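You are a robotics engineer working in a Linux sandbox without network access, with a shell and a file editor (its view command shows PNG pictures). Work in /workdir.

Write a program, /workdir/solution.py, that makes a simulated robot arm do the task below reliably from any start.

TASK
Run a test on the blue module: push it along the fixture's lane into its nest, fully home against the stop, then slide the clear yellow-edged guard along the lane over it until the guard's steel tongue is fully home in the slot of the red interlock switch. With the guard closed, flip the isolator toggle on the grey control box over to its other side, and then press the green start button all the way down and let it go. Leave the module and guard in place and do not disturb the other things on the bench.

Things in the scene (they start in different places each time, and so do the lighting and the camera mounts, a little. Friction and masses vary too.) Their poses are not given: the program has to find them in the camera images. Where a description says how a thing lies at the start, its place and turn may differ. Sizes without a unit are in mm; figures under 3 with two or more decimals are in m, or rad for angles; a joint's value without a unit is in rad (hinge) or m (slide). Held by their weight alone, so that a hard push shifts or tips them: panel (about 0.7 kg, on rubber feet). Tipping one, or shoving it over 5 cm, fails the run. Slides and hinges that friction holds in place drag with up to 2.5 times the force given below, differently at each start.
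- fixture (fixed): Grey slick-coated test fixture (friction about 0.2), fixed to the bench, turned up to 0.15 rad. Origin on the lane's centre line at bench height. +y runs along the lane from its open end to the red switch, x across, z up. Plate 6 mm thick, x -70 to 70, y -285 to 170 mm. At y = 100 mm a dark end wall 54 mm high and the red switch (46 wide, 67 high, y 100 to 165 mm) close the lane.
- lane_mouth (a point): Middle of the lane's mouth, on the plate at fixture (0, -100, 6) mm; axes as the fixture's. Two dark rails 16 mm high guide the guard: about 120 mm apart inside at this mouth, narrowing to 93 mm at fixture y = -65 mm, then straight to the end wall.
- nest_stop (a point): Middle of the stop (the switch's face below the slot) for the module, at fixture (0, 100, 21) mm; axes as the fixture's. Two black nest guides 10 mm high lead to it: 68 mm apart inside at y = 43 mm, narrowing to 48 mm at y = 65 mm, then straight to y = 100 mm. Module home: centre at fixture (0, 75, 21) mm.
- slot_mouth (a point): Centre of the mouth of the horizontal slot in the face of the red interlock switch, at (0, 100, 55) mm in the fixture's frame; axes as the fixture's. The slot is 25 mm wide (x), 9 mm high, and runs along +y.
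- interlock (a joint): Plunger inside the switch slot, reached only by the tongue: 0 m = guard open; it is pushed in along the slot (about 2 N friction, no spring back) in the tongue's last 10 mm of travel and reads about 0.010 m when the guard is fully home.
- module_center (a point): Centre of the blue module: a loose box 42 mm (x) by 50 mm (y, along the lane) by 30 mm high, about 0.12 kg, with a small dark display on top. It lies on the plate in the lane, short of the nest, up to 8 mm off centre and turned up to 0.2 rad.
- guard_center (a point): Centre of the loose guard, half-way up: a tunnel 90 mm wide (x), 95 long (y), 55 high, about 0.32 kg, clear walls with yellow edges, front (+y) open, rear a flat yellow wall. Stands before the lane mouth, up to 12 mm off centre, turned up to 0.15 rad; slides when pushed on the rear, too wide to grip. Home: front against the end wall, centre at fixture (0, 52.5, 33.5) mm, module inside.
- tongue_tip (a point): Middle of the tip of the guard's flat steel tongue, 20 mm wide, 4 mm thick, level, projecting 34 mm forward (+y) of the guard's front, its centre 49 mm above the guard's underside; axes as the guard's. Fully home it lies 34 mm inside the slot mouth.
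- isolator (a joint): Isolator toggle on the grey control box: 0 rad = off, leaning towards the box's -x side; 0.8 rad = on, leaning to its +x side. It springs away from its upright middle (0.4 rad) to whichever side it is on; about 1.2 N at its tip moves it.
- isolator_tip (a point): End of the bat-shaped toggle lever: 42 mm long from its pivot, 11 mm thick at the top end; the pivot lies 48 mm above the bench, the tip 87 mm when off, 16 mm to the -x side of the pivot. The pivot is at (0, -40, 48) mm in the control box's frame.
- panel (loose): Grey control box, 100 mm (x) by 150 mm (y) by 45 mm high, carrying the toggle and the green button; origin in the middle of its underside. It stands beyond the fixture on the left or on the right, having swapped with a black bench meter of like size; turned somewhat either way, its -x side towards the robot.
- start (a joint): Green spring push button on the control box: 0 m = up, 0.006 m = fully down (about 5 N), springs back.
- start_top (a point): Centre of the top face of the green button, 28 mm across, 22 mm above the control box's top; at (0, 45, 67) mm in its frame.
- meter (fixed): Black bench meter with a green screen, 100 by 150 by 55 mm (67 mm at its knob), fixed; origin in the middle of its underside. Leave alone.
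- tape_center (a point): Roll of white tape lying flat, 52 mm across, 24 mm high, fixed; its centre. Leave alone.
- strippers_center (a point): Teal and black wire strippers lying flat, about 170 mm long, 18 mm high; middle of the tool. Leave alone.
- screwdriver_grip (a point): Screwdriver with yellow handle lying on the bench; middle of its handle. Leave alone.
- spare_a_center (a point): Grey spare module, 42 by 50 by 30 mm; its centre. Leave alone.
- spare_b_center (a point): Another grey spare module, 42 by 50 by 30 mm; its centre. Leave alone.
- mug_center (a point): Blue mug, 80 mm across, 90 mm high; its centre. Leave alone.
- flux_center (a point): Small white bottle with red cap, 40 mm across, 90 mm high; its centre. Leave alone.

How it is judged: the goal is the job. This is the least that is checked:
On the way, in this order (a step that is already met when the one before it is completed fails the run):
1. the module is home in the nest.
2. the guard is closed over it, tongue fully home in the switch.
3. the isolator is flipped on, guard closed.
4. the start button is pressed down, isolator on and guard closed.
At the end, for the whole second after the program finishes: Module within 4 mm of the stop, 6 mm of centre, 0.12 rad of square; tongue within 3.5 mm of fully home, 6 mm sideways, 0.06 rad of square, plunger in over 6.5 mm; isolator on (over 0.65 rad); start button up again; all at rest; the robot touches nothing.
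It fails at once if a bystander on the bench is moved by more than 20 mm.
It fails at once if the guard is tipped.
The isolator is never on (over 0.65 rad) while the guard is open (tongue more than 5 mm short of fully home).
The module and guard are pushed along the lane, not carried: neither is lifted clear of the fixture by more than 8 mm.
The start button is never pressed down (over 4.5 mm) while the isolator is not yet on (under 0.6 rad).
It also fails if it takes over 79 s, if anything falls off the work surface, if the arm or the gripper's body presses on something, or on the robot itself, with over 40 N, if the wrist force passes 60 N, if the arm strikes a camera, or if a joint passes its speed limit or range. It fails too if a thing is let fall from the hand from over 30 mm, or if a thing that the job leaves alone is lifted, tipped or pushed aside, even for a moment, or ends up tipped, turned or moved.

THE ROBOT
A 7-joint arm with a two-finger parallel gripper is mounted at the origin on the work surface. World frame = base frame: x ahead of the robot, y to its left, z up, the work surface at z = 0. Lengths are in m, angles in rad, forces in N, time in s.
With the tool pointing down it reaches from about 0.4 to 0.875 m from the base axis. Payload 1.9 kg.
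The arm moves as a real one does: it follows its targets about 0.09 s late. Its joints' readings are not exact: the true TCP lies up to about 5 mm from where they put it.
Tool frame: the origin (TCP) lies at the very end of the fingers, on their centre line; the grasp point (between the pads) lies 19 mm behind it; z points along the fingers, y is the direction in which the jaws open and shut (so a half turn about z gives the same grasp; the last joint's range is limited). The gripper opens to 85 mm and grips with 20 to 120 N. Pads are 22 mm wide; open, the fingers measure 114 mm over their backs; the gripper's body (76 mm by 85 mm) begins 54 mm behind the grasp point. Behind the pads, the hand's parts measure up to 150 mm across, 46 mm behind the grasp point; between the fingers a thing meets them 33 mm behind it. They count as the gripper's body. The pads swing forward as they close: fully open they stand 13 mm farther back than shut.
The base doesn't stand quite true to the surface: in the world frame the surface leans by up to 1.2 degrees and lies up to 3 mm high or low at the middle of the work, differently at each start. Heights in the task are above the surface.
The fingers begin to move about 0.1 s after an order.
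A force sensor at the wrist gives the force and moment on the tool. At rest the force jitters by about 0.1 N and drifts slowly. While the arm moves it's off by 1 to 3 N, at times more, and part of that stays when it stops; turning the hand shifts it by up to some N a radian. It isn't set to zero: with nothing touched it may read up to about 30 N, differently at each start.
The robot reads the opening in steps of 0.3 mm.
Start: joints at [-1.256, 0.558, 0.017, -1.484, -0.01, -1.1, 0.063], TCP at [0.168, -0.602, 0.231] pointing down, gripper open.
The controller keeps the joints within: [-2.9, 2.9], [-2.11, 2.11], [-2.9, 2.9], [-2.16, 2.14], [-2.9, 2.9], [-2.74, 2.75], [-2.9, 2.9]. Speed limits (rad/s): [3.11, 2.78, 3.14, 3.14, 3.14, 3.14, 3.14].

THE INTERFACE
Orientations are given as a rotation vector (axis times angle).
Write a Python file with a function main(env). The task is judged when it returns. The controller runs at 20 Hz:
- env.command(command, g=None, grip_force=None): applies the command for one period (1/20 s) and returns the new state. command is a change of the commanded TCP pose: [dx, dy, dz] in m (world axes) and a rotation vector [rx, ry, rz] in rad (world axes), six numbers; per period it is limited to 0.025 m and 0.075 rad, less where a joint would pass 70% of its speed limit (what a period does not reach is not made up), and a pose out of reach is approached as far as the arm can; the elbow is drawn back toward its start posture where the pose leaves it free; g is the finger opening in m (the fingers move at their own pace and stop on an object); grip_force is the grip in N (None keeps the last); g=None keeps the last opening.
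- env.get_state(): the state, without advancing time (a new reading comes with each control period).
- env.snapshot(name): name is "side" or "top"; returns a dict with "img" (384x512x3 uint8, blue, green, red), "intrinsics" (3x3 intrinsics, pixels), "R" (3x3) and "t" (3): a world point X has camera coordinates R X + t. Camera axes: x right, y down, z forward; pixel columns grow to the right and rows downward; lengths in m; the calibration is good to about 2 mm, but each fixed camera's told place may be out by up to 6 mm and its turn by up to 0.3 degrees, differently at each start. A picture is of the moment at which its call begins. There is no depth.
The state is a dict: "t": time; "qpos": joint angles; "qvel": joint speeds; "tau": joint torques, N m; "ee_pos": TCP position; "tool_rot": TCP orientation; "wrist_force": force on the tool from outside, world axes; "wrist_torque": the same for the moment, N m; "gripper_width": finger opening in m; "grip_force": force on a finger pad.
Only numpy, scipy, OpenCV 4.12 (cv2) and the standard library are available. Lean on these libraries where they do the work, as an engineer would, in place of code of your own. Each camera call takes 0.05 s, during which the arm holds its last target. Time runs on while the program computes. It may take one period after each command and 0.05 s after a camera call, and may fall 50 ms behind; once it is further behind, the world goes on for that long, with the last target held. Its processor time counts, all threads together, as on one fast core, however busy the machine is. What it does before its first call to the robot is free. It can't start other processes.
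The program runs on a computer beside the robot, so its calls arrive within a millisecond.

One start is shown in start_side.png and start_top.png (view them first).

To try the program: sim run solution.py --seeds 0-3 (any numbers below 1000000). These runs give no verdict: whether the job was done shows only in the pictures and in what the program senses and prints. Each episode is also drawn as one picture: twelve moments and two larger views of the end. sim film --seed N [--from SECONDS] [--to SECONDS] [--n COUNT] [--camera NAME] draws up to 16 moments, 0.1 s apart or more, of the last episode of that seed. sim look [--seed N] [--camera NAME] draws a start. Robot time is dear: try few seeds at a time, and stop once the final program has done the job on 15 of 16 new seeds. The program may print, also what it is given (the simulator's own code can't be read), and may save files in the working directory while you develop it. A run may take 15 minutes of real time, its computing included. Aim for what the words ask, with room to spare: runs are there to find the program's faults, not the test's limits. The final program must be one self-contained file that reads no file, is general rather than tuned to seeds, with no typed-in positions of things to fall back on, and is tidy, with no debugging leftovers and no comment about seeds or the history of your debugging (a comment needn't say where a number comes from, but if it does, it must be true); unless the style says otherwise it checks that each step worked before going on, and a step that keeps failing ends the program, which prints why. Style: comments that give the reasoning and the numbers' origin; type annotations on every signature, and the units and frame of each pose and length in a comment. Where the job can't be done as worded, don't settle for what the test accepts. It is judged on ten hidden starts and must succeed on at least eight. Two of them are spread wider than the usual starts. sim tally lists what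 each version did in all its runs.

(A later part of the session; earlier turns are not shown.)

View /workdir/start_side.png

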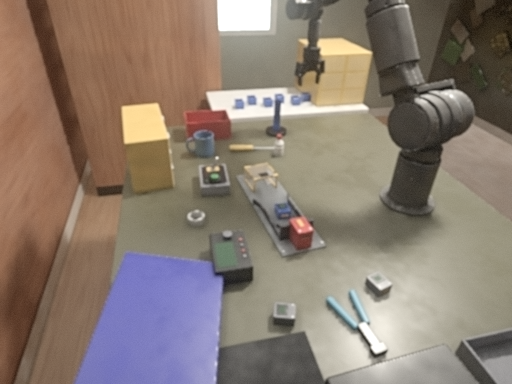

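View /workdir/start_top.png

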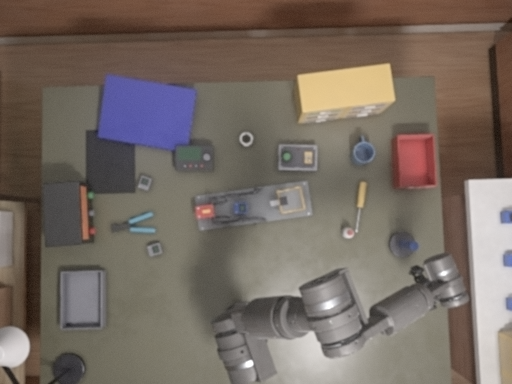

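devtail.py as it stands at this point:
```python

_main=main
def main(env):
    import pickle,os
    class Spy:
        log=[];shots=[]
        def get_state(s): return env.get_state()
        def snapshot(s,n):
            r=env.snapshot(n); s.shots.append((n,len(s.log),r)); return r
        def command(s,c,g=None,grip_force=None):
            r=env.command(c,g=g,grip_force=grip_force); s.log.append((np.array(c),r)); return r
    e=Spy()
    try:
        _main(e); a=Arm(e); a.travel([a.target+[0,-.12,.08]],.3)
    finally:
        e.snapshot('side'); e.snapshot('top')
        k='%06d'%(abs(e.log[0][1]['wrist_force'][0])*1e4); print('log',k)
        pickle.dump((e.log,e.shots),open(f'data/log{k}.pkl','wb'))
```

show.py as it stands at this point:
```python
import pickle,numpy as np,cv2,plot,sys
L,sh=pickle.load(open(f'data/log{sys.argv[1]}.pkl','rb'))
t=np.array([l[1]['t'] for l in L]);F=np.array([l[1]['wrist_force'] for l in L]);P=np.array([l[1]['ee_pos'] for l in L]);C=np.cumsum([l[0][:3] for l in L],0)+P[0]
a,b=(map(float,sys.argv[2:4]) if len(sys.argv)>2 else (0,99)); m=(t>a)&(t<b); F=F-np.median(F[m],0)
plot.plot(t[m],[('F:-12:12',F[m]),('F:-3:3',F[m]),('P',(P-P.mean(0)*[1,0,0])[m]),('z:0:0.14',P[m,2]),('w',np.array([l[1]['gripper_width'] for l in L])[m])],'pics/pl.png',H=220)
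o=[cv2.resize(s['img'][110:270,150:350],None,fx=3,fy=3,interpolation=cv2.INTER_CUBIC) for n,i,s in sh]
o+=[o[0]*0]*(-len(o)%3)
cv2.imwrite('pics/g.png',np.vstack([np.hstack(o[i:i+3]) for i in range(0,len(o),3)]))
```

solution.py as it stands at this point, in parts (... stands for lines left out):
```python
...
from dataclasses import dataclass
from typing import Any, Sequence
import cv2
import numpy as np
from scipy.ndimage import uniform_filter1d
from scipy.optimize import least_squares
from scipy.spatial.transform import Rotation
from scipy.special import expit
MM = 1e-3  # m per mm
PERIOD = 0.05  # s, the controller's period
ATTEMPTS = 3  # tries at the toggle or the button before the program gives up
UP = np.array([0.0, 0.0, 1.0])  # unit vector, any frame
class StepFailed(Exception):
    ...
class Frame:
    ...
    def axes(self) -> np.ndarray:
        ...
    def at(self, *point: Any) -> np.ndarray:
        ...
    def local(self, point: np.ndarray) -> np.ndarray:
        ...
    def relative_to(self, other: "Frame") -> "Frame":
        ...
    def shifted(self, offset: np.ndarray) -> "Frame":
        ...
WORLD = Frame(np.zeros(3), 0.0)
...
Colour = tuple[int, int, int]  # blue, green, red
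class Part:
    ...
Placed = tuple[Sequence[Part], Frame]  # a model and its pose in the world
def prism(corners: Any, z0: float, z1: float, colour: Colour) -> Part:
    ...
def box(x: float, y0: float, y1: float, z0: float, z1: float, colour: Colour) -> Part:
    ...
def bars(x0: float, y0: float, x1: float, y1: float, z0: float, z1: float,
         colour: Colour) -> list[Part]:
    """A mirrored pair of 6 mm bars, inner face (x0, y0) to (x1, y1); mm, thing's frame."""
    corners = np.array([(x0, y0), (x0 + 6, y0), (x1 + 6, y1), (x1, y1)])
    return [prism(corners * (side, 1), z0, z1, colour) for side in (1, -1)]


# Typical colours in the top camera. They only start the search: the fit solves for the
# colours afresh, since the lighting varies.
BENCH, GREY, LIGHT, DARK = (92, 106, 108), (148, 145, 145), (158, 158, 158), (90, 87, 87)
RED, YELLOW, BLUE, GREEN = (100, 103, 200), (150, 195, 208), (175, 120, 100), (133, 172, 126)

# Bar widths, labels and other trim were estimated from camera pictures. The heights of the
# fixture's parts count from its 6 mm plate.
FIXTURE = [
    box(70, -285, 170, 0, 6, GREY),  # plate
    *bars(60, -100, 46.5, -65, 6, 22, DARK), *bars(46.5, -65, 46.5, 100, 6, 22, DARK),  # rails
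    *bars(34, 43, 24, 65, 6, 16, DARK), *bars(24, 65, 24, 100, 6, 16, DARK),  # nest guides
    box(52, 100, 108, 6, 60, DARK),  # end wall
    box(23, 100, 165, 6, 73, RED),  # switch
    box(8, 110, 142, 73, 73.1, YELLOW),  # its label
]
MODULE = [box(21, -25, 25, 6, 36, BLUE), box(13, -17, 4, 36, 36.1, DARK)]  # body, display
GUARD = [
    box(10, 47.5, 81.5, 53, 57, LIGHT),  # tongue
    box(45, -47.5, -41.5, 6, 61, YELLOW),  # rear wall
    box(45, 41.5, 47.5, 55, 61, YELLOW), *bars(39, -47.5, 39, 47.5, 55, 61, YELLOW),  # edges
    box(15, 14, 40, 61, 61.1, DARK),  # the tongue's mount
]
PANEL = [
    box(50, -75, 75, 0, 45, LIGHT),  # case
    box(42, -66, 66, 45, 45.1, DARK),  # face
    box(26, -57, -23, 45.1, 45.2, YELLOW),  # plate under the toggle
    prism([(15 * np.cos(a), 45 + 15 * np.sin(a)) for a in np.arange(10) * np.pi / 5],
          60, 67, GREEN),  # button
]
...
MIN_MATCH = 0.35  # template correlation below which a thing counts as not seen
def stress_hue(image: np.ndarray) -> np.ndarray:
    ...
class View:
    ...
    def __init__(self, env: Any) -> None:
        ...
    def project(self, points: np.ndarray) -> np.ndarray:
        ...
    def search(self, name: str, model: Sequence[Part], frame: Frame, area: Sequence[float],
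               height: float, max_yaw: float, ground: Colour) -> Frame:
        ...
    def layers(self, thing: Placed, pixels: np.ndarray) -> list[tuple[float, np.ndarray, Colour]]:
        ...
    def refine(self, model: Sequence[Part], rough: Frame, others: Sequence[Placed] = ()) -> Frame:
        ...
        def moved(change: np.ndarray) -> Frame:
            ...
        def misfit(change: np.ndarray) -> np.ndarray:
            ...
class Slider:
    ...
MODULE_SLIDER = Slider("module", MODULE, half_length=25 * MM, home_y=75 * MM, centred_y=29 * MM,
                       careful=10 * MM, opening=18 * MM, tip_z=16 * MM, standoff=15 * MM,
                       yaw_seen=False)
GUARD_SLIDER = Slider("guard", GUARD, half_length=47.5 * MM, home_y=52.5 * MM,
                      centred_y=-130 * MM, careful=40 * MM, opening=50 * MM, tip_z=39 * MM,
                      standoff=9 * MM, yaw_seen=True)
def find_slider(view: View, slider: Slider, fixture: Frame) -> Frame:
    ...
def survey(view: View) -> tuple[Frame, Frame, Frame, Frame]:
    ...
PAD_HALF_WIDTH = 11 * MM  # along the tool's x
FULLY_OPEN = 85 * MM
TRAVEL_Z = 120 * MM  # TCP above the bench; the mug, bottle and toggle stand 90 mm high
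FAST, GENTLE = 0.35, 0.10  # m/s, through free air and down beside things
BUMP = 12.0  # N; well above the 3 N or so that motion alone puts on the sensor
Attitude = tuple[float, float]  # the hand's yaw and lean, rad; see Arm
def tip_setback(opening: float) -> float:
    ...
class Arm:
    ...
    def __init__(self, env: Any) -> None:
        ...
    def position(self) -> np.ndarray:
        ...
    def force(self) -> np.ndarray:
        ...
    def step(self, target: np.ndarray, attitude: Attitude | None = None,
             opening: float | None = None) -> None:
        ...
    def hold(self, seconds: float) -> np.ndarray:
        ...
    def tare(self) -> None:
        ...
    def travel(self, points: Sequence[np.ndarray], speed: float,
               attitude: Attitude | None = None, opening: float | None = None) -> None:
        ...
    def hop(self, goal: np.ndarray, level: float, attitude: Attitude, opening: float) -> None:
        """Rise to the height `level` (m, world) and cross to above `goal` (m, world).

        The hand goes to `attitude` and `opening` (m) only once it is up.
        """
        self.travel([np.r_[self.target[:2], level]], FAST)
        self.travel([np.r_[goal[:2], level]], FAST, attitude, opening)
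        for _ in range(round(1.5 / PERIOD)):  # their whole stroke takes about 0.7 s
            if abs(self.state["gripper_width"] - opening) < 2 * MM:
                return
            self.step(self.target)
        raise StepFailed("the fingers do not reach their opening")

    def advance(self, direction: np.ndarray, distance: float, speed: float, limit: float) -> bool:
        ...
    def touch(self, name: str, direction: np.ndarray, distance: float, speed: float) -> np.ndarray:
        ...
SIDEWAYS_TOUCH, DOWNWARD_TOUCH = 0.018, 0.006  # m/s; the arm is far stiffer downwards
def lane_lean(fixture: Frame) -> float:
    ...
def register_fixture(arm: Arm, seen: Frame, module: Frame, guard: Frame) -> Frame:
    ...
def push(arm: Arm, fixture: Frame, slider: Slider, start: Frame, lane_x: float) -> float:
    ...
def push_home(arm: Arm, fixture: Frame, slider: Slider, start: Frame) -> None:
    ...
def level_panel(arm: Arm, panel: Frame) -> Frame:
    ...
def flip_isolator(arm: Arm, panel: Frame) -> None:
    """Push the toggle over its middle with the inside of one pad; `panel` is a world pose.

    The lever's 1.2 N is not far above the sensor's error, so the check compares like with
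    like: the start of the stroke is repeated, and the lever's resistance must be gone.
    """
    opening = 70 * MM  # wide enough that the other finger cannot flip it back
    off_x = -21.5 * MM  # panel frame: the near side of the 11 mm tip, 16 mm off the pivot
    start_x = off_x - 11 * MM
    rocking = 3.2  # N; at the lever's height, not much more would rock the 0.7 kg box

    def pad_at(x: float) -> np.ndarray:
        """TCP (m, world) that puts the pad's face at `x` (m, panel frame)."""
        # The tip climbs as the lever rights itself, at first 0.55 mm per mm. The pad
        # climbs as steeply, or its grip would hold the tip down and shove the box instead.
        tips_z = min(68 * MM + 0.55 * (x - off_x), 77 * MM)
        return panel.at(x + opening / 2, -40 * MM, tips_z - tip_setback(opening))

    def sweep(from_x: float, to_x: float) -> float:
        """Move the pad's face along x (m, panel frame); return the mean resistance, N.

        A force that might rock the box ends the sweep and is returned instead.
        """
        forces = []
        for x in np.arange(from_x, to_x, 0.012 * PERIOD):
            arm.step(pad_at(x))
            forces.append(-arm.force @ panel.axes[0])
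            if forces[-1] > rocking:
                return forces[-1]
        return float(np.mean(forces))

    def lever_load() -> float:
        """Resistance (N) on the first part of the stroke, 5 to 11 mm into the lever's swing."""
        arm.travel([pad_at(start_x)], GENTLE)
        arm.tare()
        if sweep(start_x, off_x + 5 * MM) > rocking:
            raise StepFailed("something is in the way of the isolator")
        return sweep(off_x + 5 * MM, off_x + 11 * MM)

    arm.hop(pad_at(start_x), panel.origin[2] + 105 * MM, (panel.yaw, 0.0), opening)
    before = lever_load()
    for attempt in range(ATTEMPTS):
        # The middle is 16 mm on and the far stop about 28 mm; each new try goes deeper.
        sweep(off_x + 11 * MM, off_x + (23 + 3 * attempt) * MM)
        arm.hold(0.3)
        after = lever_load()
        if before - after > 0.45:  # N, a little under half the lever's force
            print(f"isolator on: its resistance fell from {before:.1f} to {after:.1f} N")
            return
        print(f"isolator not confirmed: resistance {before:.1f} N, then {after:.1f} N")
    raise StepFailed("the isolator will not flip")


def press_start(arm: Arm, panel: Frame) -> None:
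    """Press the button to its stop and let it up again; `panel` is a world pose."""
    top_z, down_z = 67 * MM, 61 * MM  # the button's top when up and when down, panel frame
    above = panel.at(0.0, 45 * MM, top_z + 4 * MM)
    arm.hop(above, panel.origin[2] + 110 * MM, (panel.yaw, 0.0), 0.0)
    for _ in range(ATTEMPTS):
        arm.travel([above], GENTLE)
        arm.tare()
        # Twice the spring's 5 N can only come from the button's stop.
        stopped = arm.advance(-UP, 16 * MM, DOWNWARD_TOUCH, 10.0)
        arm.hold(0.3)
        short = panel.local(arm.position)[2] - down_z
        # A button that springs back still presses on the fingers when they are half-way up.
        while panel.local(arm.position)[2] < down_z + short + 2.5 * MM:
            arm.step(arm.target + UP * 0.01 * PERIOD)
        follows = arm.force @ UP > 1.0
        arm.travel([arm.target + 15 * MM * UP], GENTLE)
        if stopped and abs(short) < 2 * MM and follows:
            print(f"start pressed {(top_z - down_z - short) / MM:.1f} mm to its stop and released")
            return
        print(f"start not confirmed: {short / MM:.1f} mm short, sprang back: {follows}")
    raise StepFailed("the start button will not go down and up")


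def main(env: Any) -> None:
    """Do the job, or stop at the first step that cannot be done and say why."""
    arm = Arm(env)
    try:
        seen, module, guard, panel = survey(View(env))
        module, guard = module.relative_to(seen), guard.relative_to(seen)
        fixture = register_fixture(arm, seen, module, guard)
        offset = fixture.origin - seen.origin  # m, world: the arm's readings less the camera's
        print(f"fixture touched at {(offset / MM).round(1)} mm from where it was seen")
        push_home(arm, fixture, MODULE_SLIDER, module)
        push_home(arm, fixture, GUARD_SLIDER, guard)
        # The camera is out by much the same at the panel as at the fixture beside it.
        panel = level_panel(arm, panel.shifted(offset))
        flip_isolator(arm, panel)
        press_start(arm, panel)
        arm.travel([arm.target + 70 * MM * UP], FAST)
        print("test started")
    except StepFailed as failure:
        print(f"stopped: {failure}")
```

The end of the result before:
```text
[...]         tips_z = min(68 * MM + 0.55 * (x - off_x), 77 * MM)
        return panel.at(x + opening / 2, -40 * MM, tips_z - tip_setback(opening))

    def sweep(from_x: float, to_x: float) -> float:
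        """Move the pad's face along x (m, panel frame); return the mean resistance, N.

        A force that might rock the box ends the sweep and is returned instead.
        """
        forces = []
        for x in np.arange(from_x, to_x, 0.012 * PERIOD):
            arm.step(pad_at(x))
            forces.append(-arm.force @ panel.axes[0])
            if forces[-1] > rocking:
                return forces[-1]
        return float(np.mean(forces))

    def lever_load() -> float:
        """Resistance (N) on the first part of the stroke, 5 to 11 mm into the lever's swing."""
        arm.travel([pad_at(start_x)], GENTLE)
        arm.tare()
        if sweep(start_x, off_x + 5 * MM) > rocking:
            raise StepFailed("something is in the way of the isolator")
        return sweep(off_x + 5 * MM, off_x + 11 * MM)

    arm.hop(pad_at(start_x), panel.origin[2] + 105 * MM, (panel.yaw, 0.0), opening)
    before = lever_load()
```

```bash
cd /workdir; python3 - <<'E'
s=open('solution.py').read()
def rep(a,b):
    global s
    assert s.count(a)==1,a
    s=s.replace(a,b)
rep("The heights of the\n# fixture's parts count from its 6 mm plate.","The task's heights\n# for the rails, guides, wall and switch are taken to start on the 6 mm plate.")
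rep("15 * np.cos(a), 45 + 15 *","14 * np.cos(a), 45 + 14 *")
rep("# their whole stroke","# the fingers' whole stroke")
rep("arm.travel([arm.target + 70 * MM * UP], FAST)","arm.travel([arm.target + 140 * MM * UP], FAST)  # well clear of everything")
rep("- vision\n\n\nMIN","- vision\n\nMIN")
rep("arm.hop(above, panel.origin[2] + 110 * MM,","arm.hop(above, panel.origin[2] + TRAVEL_Z,")
rep("arm.hop(pad_at(start_x), panel.origin[2] + 105 * MM,","arm.hop(pad_at(start_x), panel.origin[2] + TRAVEL_Z,")
open('solution.py','w').write(s)
E
sed -n '580,660p' solution.py; sim run solution.py --seeds 1000-1003
```

```text
    for attempt in range(ATTEMPTS):
        # The middle is 16 mm on and the far stop about 28 mm; each new try goes deeper.
        sweep(off_x + 11 * MM, off_x + (23 + 3 * attempt) * MM)
        arm.hold(0.3)
        after = lever_load()
        if before - after > 0.45:  # N, a little under half the lever's force
            print(f"isolator on: its resistance fell from {before:.1f} to {after:.1f} N")
            return
        print(f"isolator not confirmed: resistance {before:.1f} N, then {after:.1f} N")
    raise StepFailed("the isolator will not flip")


def press_start(arm: Arm, panel: Frame) -> None:
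    """Press the button to its stop and let it up again; `panel` is a world pose."""
    top_z, down_z = 67 * MM, 61 * MM  # the button's top when up and when down, panel frame
    above = panel.at(0.0, 45 * MM, top_z + 4 * MM)
    arm.hop(above, panel.origin[2] + TRAVEL_Z, (panel.yaw, 0.0), 0.0)
    for _ in range(ATTEMPTS):
        arm.travel([above], GENTLE)
        arm.tare()
        # Twice the spring's 5 N can only come from the button's stop.
        stopped = arm.advance(-UP, 16 * MM, DOWNWARD_TOUCH, 10.0)
        arm.hold(0.3)
        short = panel.local(arm.position)[2] - down_z
        # A button that springs back still presses on the fingers when they are half-way up.
        while panel.local(arm.position)[2] < down_z + short + 2.5 * MM:
            arm.step(arm.target + UP * 0.01 * PERIOD)
        follows = arm.force @ UP > 1.0
        arm.travel([arm.target + 15 * MM * UP], GENTLE)
        if stopped and abs(short) < 2 * MM and follows:
            print(f"start pressed {(top_z - down_z - short) / MM:.1f} mm to its stop and released")
            return
        print(f"start not confirmed: {short / MM:.1f} mm short, sprang back: {follows}")
    raise StepFailed("the start button will not go down and up")


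def main(env: Any) -> None:
    """Do the job, or stop at the first step that cannot be done and say why."""
    arm = Arm(env)
    try:
        seen, module, guard, panel = survey(View(env))
        module, guard = module.relative_to(seen), guard.relative_to(seen)
        fixture = register_fixture(arm, seen, module, guard)
        offset = fixture.origin - seen.origin  # m, world: the arm's readings less the camera's
        print(f"fixture touched at {(offset / MM).round(1)} mm from where it was seen")
        push_home(arm, fixture, MODULE_SLIDER, module)
        push_home(arm, fixture, GUARD_SLIDER, guard)
        # The camera is out by much the same at the panel as at the fixture beside it.
        panel = level_panel(arm, panel.shifted(offset))
        flip_isolator(arm, panel)
        press_start(arm, panel)
        arm.travel([arm.target + 140 * MM * UP], FAST)  # well clear of everything
        print("test started")
    except StepFailed as failure:
        print(f"stopped: {failure}")
seed 1000: ran (52.24 s, 0.69 s of it while the program computed)
  peaks (forces smoothed over 0.04 s; joint_speed as a share of its limit): {'wrist_N': 16.65, 'joint_speed': 0.28}
  printed:
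    fixture touched at [-2.  -6.7  0.1] mm from where it was seen
    module home: stopped 0.8 mm short
    guard home: stopped 0.6 mm short
    isolator on: its resistance fell from 0.6 to 0.2 N
    start pressed 6.7 mm to its stop and released
    test started
seed 1001: ran (54.03 s, 0.63 s of it while the program computed)
  peaks (forces smoothed over 0.04 s; joint_speed as a share of its limit): {'wrist_N': 16.25, 'joint_speed': 0.31}
  printed:
    fixture touched at [ 1.2 -0.6 -0. ] mm from where it was seen
    module home: stopped -0.2 mm short
    guard home: stopped 0.3 mm short
    isolator on: its resistance fell from 0.9 to 0.5 N
    start pressed 6.1 mm to its stop and released
    test started
seed 1002: ran (54.1 s, 0.7 s of it while the program computed)
  peaks (forces smoothed over 0.04 s; joint_speed as a share of its limit): {'wrist_N': 16.02, 'joint_speed': 0.29}
  printed:
    fixture touched at [0.2 3.6 2.4] mm from where it was seen
    module home: stopped 0.4 mm short
    guard home: stopped 0.4 mm short
    isolator on: its resistance fell from 0.9 to 0.2 N
    start pressed 6.7 mm to its stop and released
    test started
seed 1003: ran (52.23 s, 0.68 s of it while the program computed)
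  peaks (forces smoothed over 0.04 s; joint_speed as a share of its limit): {'wrist_N': 16.61, 'joint_speed': 0.28}
  printed:
    fixture touched at [-4.5 -6.5  1.2] mm from where it was seen
    module home: stopped -0.1 mm short
    guard home: stopped 0.4 mm short
    isolator on: its resistance fell from 1.0 to 0.0 N
    start pressed 5.8 mm to its stop and released
    test started
seed 1000 drawn, picture: /workdir/pics/film_15_1000.png
seed 1001 drawn, picture: /workdir/pics/film_15_1001.png
seed 1002 drawn, picture: /workdir/pics/film_15_1002.png
seed 1003 drawn, picture: /workdir/pics/film_15_1003.png
4 run
```

```bash
cd /workdir; cat solution.py devtail.py > dev.py; sim run dev.py --seeds 1000-1001 | grep -E "log|isol"; cat > tog.py <<'E'
import pickle,numpy as np,cv2,sys,plot,solution as S
from scipy.spatial.transform import Rotation as R
ims=[]
for k in sys.argv[1:]:
    L,sh=pickle.load(open(f'data/log{k}.pkl','rb')); L=[l[1] for l in L if l[1]['t']>33 and abs(l[1]['gripper_width']-.07)<.002]
    M=R.from_rotvec(L[len(L)//2]['tool_rot']).as_matrix(); ax=-M[:,1]; ay=-M[:,0]
    t=np.array([s['t'] for s in L]);F=np.array([s['wrist_force'] for s in L]);T=np.array([s['wrist_torque'] for s in L]);P=np.array([s['ee_pos'] for s in L])
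    f=-F@ax; m=T@ay; f-=np.median(f); m-=np.median(m)
    plot.plot(t,[('F,T/0.2,x/20:-1:2',np.c_[f,m/.2,(P-P[0])@ax/.02,(F[:,2]-np.median(F[:,2]))])],'pics/pl.png',H=330); ims.append(cv2.imread('pics/pl.png'))
cv2.imwrite('pics/pl.png',np.vstack(ims))
E
python3 tog.py $(ls -t data/log* | head -4 | sed 's/.*log//;s/.pkl//')
```

View /workdir/pics/pl.png

```text
    isolator on: its resistance fell from 0.6 to 0.2 N
    log 024036
    isolator on: its resistance fell from 0.9 to 0.5 N
    log 057281
```

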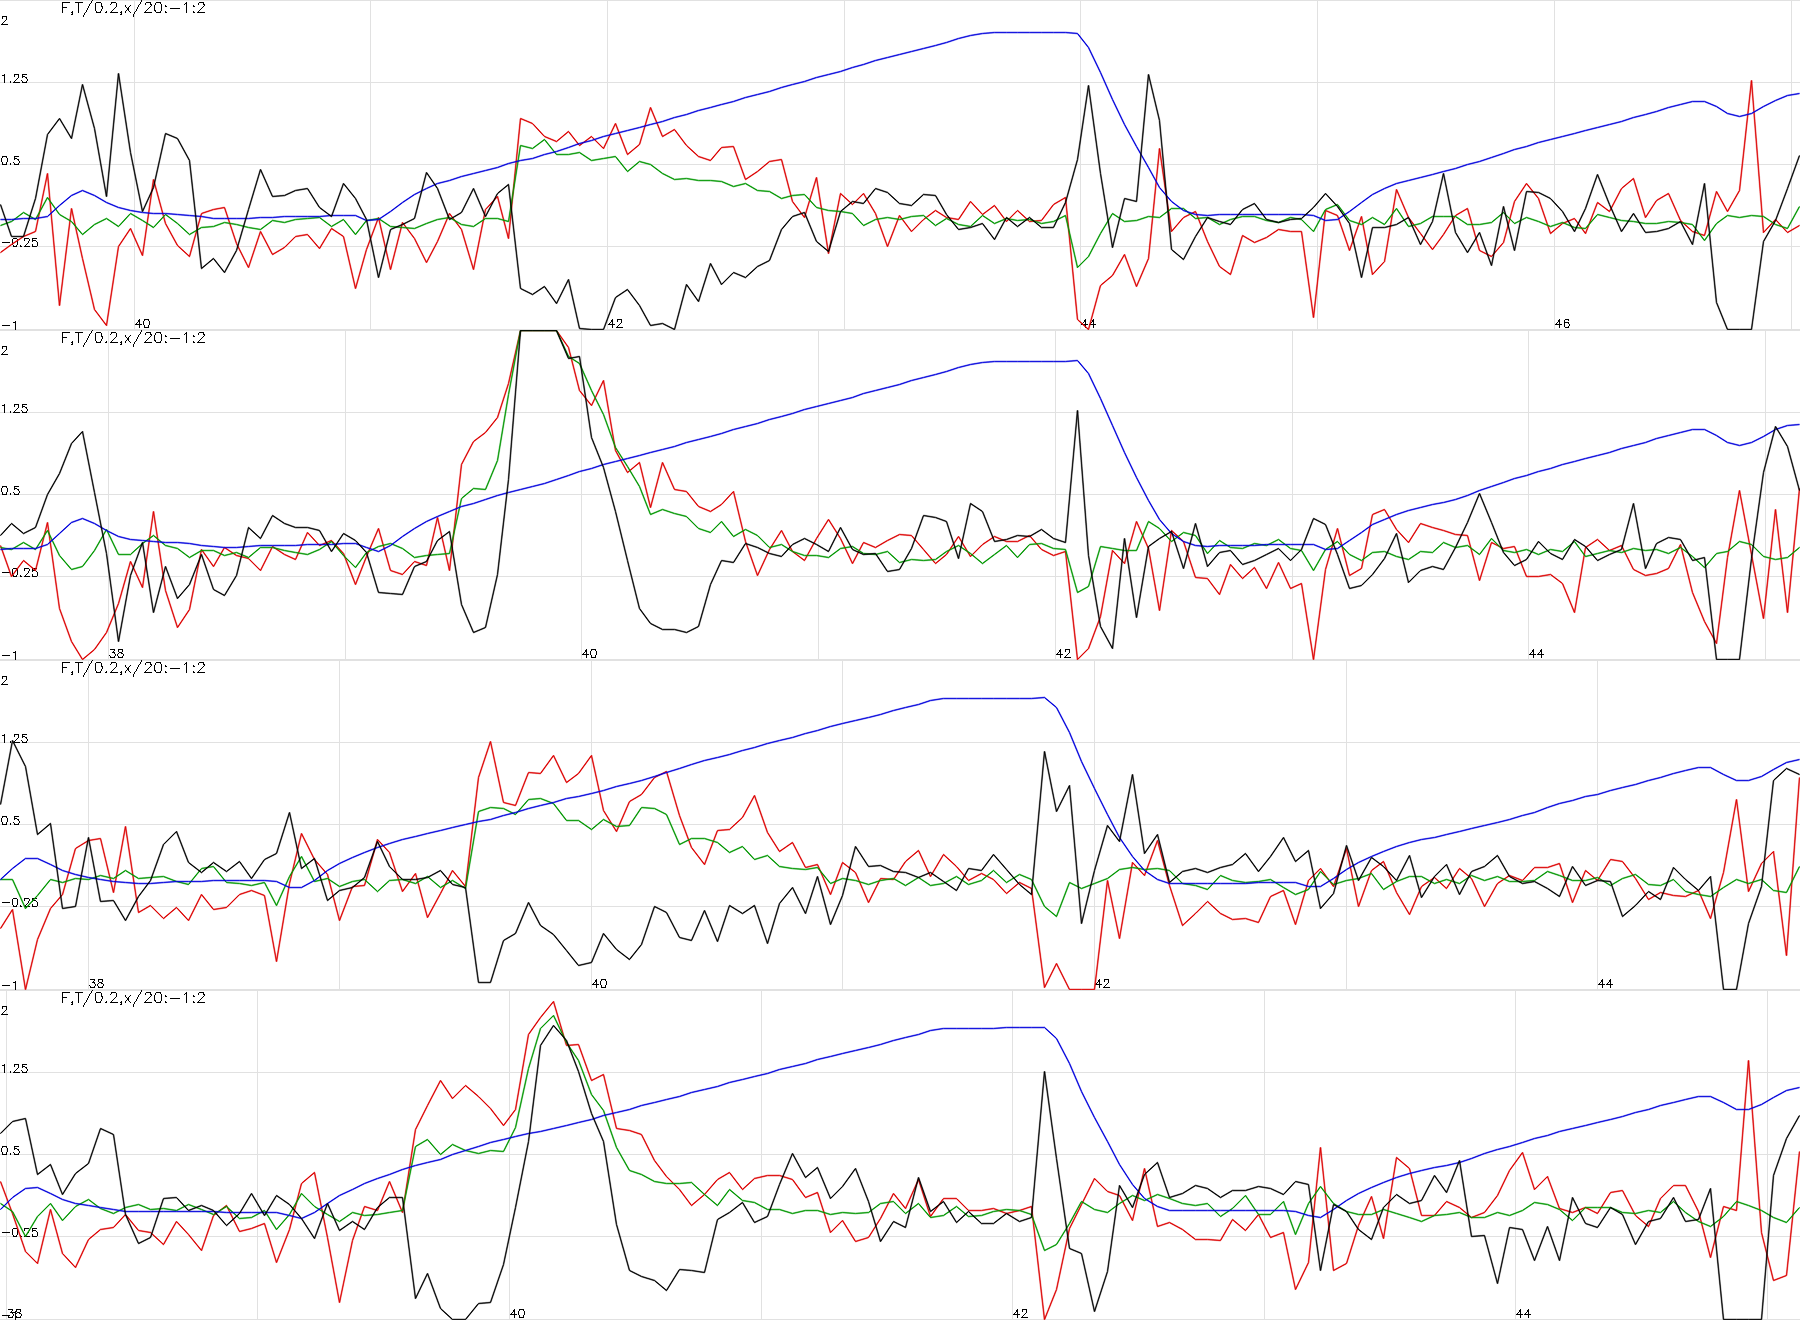

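```bash
cd /workdir; python3 - <<'E'
import pickle,numpy as np
from scipy.spatial.transform import Rotation as R
np.set_printoptions(precision=2,suppress=True,linewidth=200)
for k,t0 in(('024036',38.9),('040644',38.9)):
    A,sh=pickle.load(open(f'data/log{k}.pkl','rb')); C=np.cumsum([l[0][:3] for l in A],0)+A[0][1]['ee_pos']
    I=[i for i,l in enumerate(A) if t0<l[1]['t']<t0+1.9]; s0=A[I[0]][1]; M=R.from_rotvec(s0['tool_rot']).as_matrix(); B=np.array([-M[:,1],-M[:,0],[0,0,1]])
    for i in I:
        s=A[i][1]; print(round(s['t'],2),B@(C[i]-C[I[0]])*1e3,B@(s['ee_pos']-C[I[0]])*1e3,B@(s['wrist_force']-s0['wrist_force']),'%.3f'%(B@(s['wrist_torque']-s0['wrist_torque']))[1],(s['qpos']-s0['qpos'])[[1,3,5]]*1e3)
    print()
E
```

```text
38.94 [0. 0. 0.] [-1.55  1.15 -1.89] [0. 0. 0.] 0.000 [0. 0. 0.]
38.99 [ 0.6  -0.    0.33] [-1.47  1.35 -1.91] [ 0.11 -0.27  0.16] -0.025 [ 0.    0.01 -0.01]
39.04 [ 1.2  -0.    0.66] [-1.44  1.45 -1.95] [ 0.4  -0.1   0.09] -0.047 [-0.    0.01 -0.16]
39.09 [ 1.8  -0.01  0.99] [-2.25  1.32 -1.97] [ 0.14 -0.17 -0.01] -0.020 [-0.01  0.01 -2.74]
39.14 [ 2.4  -0.01  1.32] [-2.84  1.1  -1.87] [-0.11 -0.02 -0.38] -0.009 [ 0.04  0.53 -5.52]
39.19 [ 3.   -0.01  1.65] [-1.8   0.72 -1.05] [ 0.27 -0.13 -0.39] -0.004 [ 0.    3.43 -7.72]
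39.24 [ 3.6  -0.01  1.98] [-0.14  0.36  0.  ] [ 0.31  0.06 -0.4 ] -0.013 [-0.    7.21 -9.65]
39.29 [ 4.2  -0.01  2.31] [1.35 0.1  0.97] [ 0.19 -0.27 -0.14] -0.030 [  0.    10.73 -11.63]
39.34 [ 4.8  -0.01  2.64] [ 2.54 -0.05  1.8 ] [ 0.23 -0.79 -0.1 ] -0.026 [  0.    13.73 -13.6 ]
39.39 [ 5.4  -0.02  2.97] [ 3.55 -0.14  2.53] [-0.22 -0.71  0.1 ] -0.025 [ -0.    16.37 -15.51]
39.44 [ 6.   -0.02  3.3 ] [ 4.48 -0.21  3.22] [ 0.27 -0.1   0.18] -0.023 [ -0.01  18.83 -17.36]
39.49 [ 6.6  -0.02  3.63] [ 5.31 -0.25  3.85] [-0.7  -0.41 -0.48] 0.078 [  0.01  21.15 -19.18]
39.54 [ 7.2  -0.02  3.96] [ 5.91 -0.25  4.4 ] [-0.9   0.07 -0.75] 0.097 [  0.01  23.19 -21.27]
39.59 [ 7.79 -0.02  4.29] [ 6.65 -0.28  4.95] [-0.99  0.11 -0.69] 0.095 [  0.07  25.29 -22.95]
39.64 [ 8.39 -0.02  4.62] [ 7.35 -0.29  5.22] [-1.13  0.07 -0.22] 0.148 [  0.57  27.46 -24.6 ]
39.69 [ 8.99 -0.03  4.95] [ 7.9  -0.28  5.34] [-1.44 -0.02  0.65] 0.267 [  1.3   29.6  -26.47]
39.74 [ 9.59 -0.03  5.28] [ 8.37 -0.3   5.42] [-1.94  0.03  2.01] 0.396 [  2.06  31.66 -28.38]
39.79 [10.19 -0.03  5.61] [ 8.88 -0.31  5.54] [-2.37  0.09  2.8 ] 0.481 [  2.74  33.68 -30.21]
39.84 [10.79 -0.03  5.94] [ 9.53 -0.34  5.74] [-2.45  0.02  2.93] 0.481 [  3.3   35.72 -31.67]
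39.89 [11.39 -0.03  6.27] [10.23 -0.35  5.98] [-2.06  0.21  2.42] 0.410 [  3.8   37.77 -33.06]
39.94 [11.99 -0.04  6.6 ] [10.91 -0.35  6.27] [-1.77  0.2   1.75] 0.337 [  4.23  39.79 -34.55]
39.99 [12.59 -0.04  6.93] [11.6  -0.33  6.55] [-1.37 -0.14  1.77] 0.324 [  4.63  41.79 -35.97]
40.04 [13.19 -0.04  7.26] [12.24 -0.32  6.84] [-1.23 -0.19  1.03] 0.274 [  5.04  43.78 -37.51]
40.09 [13.79 -0.04  7.59] [12.88 -0.32  7.14] [-1.46 -0.75  0.76] 0.231 [  5.43  45.75 -39.02]
40.14 [14.19 -0.04  7.81] [13.51 -0.3   7.43] [-0.82 -0.2   0.36] 0.170 [  5.8   47.69 -40.52]
40.19 [14.79 -0.04  8.14] [14.08 -0.29  7.68] [-0.62 -0.02 -0.09] 0.136 [  6.16  49.42 -41.84]
40.24 [15.39 -0.05  8.47] [14.55 -0.28  7.92] [-0.71 -0.67 -0.52] 0.100 [  6.48  51.04 -43.24]
40.29 [15.99 -0.05  8.8 ] [15.09 -0.27  8.21] [-0.3  -0.29 -0.66] 0.048 [  6.8   52.84 -44.79]
40.34 [16.59 -0.05  9.13] [15.68 -0.27  8.53] [-0.72 -0.36 -0.72] 0.058 [  7.13  54.78 -46.43]
40.39 [17.19 -0.05  9.46] [16.28 -0.26  8.87] [-0.47 -0.08 -0.71] 0.051 [  7.46  56.75 -48.12]
40.44 [17.79 -0.05  9.79] [16.88 -0.26  9.22] [-0.45 -0.29 -0.74] 0.045 [  7.78  58.73 -49.78]
40.49 [18.39 -0.05 10.12] [17.49 -0.26  9.58] [-0.31  0.1  -0.68] 0.024 [  8.09  60.7  -51.44]
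40.54 [18.99 -0.06 10.45] [18.09 -0.27  9.93] [-0.27 -0.09 -0.31] 0.017 [  8.41  62.67 -53.11]
40.59 [19.59 -0.06 10.78] [18.7  -0.27 10.28] [-0.33 -0.05 -0.09] 0.035 [  8.73  64.65 -54.75]
40.64 [20.19 -0.06 11.11] [19.29 -0.29 10.61] [-0.45 -0.37 -0.1 ] 0.009 [  9.07  66.61 -56.4 ]
40.69 [20.79 -0.06 11.44] [19.9  -0.28 10.96] [ 0.01 -0.19  0.07] 0.022 [  9.4   68.6  -58.03]
40.74 [21.39 -0.06 11.77] [20.49 -0.31 11.3 ] [ 0.32 -0.32  0.04] 0.010 [  9.74  70.56 -59.67]
40.79 [21.99 -0.06 12.1 ] [21.09 -0.3  11.63] [ 0.08 -0.22 -0.02] -0.012 [ 10.08  72.53 -61.31]

38.92 [0. 0. 0.] [-1.27  0.31 -0.81] [0. 0. 0.] 0.000 [0. 0. 0.]
38.98 [ 0.6  -0.    0.33] [-1.26  0.1  -0.83] [-0.03 -0.05  0.19] 0.002 [-0.  0.  0.]
39.02 [ 1.2  -0.    0.66] [-1.22  0.02 -0.87] [-0.07 -0.13 -0.02] 0.014 [0.01 0.01 0.01]
39.08 [ 1.8  -0.    0.99] [-1.18  0.01 -0.9 ] [ 0.28 -0.29  0.17] -0.020 [ 0.01  0.01 -0.07]
39.12 [ 2.4  -0.01  1.32] [-1.88  0.17 -0.94] [-0.02 -0.14  0.08] 0.006 [ 0.01 -0.01 -2.45]
39.17 [ 3.   -0.01  1.65] [-2.39  0.33 -0.85] [-0.43 -0.19 -0.04] 0.044 [ 0.05  0.51 -5.23]
39.23 [ 3.6  -0.01  1.98] [-1.34  0.25 -0.11] [-0.54 -0.21 -0.22] 0.022 [ 0.01  3.27 -7.39]
39.27 [ 4.2  -0.01  2.31] [0.33 0.06 0.85] [ 0.06 -0.48  0.09] 0.006 [-0.01  6.91 -9.3 ]
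39.33 [ 4.8  -0.01  2.64] [ 1.79 -0.07  1.72] [ 0.65 -0.29 -0.15] -0.006 [  0.01  10.25 -11.25]
39.38 [ 5.4  -0.01  2.97] [ 2.98 -0.15  2.46] [ 0.08  0.06 -0.07] 0.010 [  0.01  13.11 -13.18]
39.42 [ 5.99 -0.01  3.3 ] [ 3.97 -0.21  3.13] [-0.23 -0.21 -0.15] 0.004 [  0.02  15.64 -15.06]
39.48 [ 6.59 -0.01  3.63] [ 4.88 -0.25  3.74] [-0.19 -0.64  0.06] 0.007 [  0.    17.97 -16.86]
39.52 [ 7.19 -0.02  3.96] [ 5.72 -0.29  4.32] [-0.45 -0.5   0.15] 0.010 [  0.01  20.19 -18.61]
39.58 [ 7.79 -0.02  4.29] [ 6.53 -0.31  4.88] [-0.18 -0.07  0.15] 0.013 [  0.01  22.33 -20.33]
39.62 [ 8.39 -0.02  4.62] [ 7.26 -0.33  5.4 ] [-0.92 -0.11 -0.77] 0.131 [  0.03  24.37 -22.08]
39.67 [ 8.99 -0.02  4.95] [ 7.79 -0.32  5.87] [-1.14  0.09 -0.54] 0.144 [  0.03  26.19 -24.04]
39.73 [ 9.59 -0.02  5.28] [ 8.47 -0.35  6.36] [-1.38 -0.12 -0.86] 0.116 [  0.03  28.04 -25.64]
39.77 [10.19 -0.02  5.61] [ 9.22 -0.37  6.88] [-1.21 -0.12 -1.3 ] 0.135 [  0.04  30.01 -27.19]
39.83 [10.79 -0.02  5.94] [ 9.99 -0.39  7.41] [-1.33 -0.03 -1.37] 0.123 [  0.03  32.01 -28.76]
39.88 [11.39 -0.02  6.27] [10.73 -0.4   7.92] [-1.22  0.13 -0.82] 0.118 [  0.04  33.97 -30.33]
39.92 [11.99 -0.03  6.6 ] [11.44 -0.43  8.43] [-1.12 -0.51 -0.81] 0.123 [  0.04  35.89 -31.91]
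39.98 [12.59 -0.03  6.93] [12.11 -0.44  8.79] [-0.96 -0.32 -0.46] 0.122 [  0.29  37.83 -33.48]
40.02 [13.19 -0.03  7.26] [12.63 -0.43  8.88] [-1.11 -0.05  0.06] 0.166 [  0.92  39.72 -35.13]
40.08 [13.79 -0.03  7.59] [13.05 -0.44  8.89] [-1.8  -0.2   0.66] 0.273 [  1.7   41.57 -36.9 ]
40.12 [14.39 -0.03  7.92] [13.49 -0.45  8.93] [-1.96  0.18  1.54] 0.346 [  2.41  43.4  -38.65]
40.17 [14.79 -0.03  8.14] [14.   -0.46  9.05] [-2.1  -0.07  1.72] 0.369 [  2.99  45.25 -40.26]
40.23 [15.39 -0.03  8.47] [14.57 -0.46  9.22] [-1.7  -0.1   1.58] 0.319 [  3.42  46.91 -41.45]
40.27 [15.99 -0.03  8.8 ] [15.1  -0.45  9.41] [-1.7  -0.07  1.3 ] 0.288 [  3.78  48.48 -42.68]
40.33 [16.58 -0.03  9.13] [15.67 -0.45  9.66] [-1.38 -0.42  0.91] 0.225 [  4.09  50.21 -44.09]
40.38 [17.18 -0.04  9.46] [16.31 -0.42  9.94] [-1.43 -0.16  0.66] 0.196 [  4.43  52.05 -45.5 ]
40.42 [17.78 -0.04  9.79] [16.95 -0.42 10.23] [-0.94 -0.4  -0.1 ] 0.129 [  4.76  53.92 -46.97]
40.48 [18.38 -0.04 10.12] [17.57 -0.38 10.5 ] [-0.92 -0.66 -0.52] 0.086 [  5.1   55.77 -48.48]
40.52 [18.98 -0.04 10.45] [18.15 -0.36 10.79] [-0.88 -0.24 -0.57] 0.080 [  5.43  57.62 -50.08]
40.58 [19.58 -0.04 10.78] [18.73 -0.34 11.1 ] [-0.65 -0.04 -0.61] 0.066 [  5.72  59.48 -51.72]
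40.62 [20.18 -0.04 11.11] [19.32 -0.33 11.43] [-0.5  -0.21 -0.7 ] 0.063 [  5.99  61.34 -53.35]
40.67 [20.78 -0.04 11.44] [19.93 -0.34 11.78] [-0.38 -0.31 -0.51] 0.064 [  6.23  63.21 -54.95]
40.73 [21.38 -0.04 11.77] [20.53 -0.33 12.14] [-0.23 -0.2  -0.52] 0.065 [  6.47  65.09 -56.59]
40.77 [21.98 -0.05 12.1 ] [21.12 -0.35 12.48] [-0.34 -0.42 -0.54] 0.043 [  6.73  66.95 -58.19]
```

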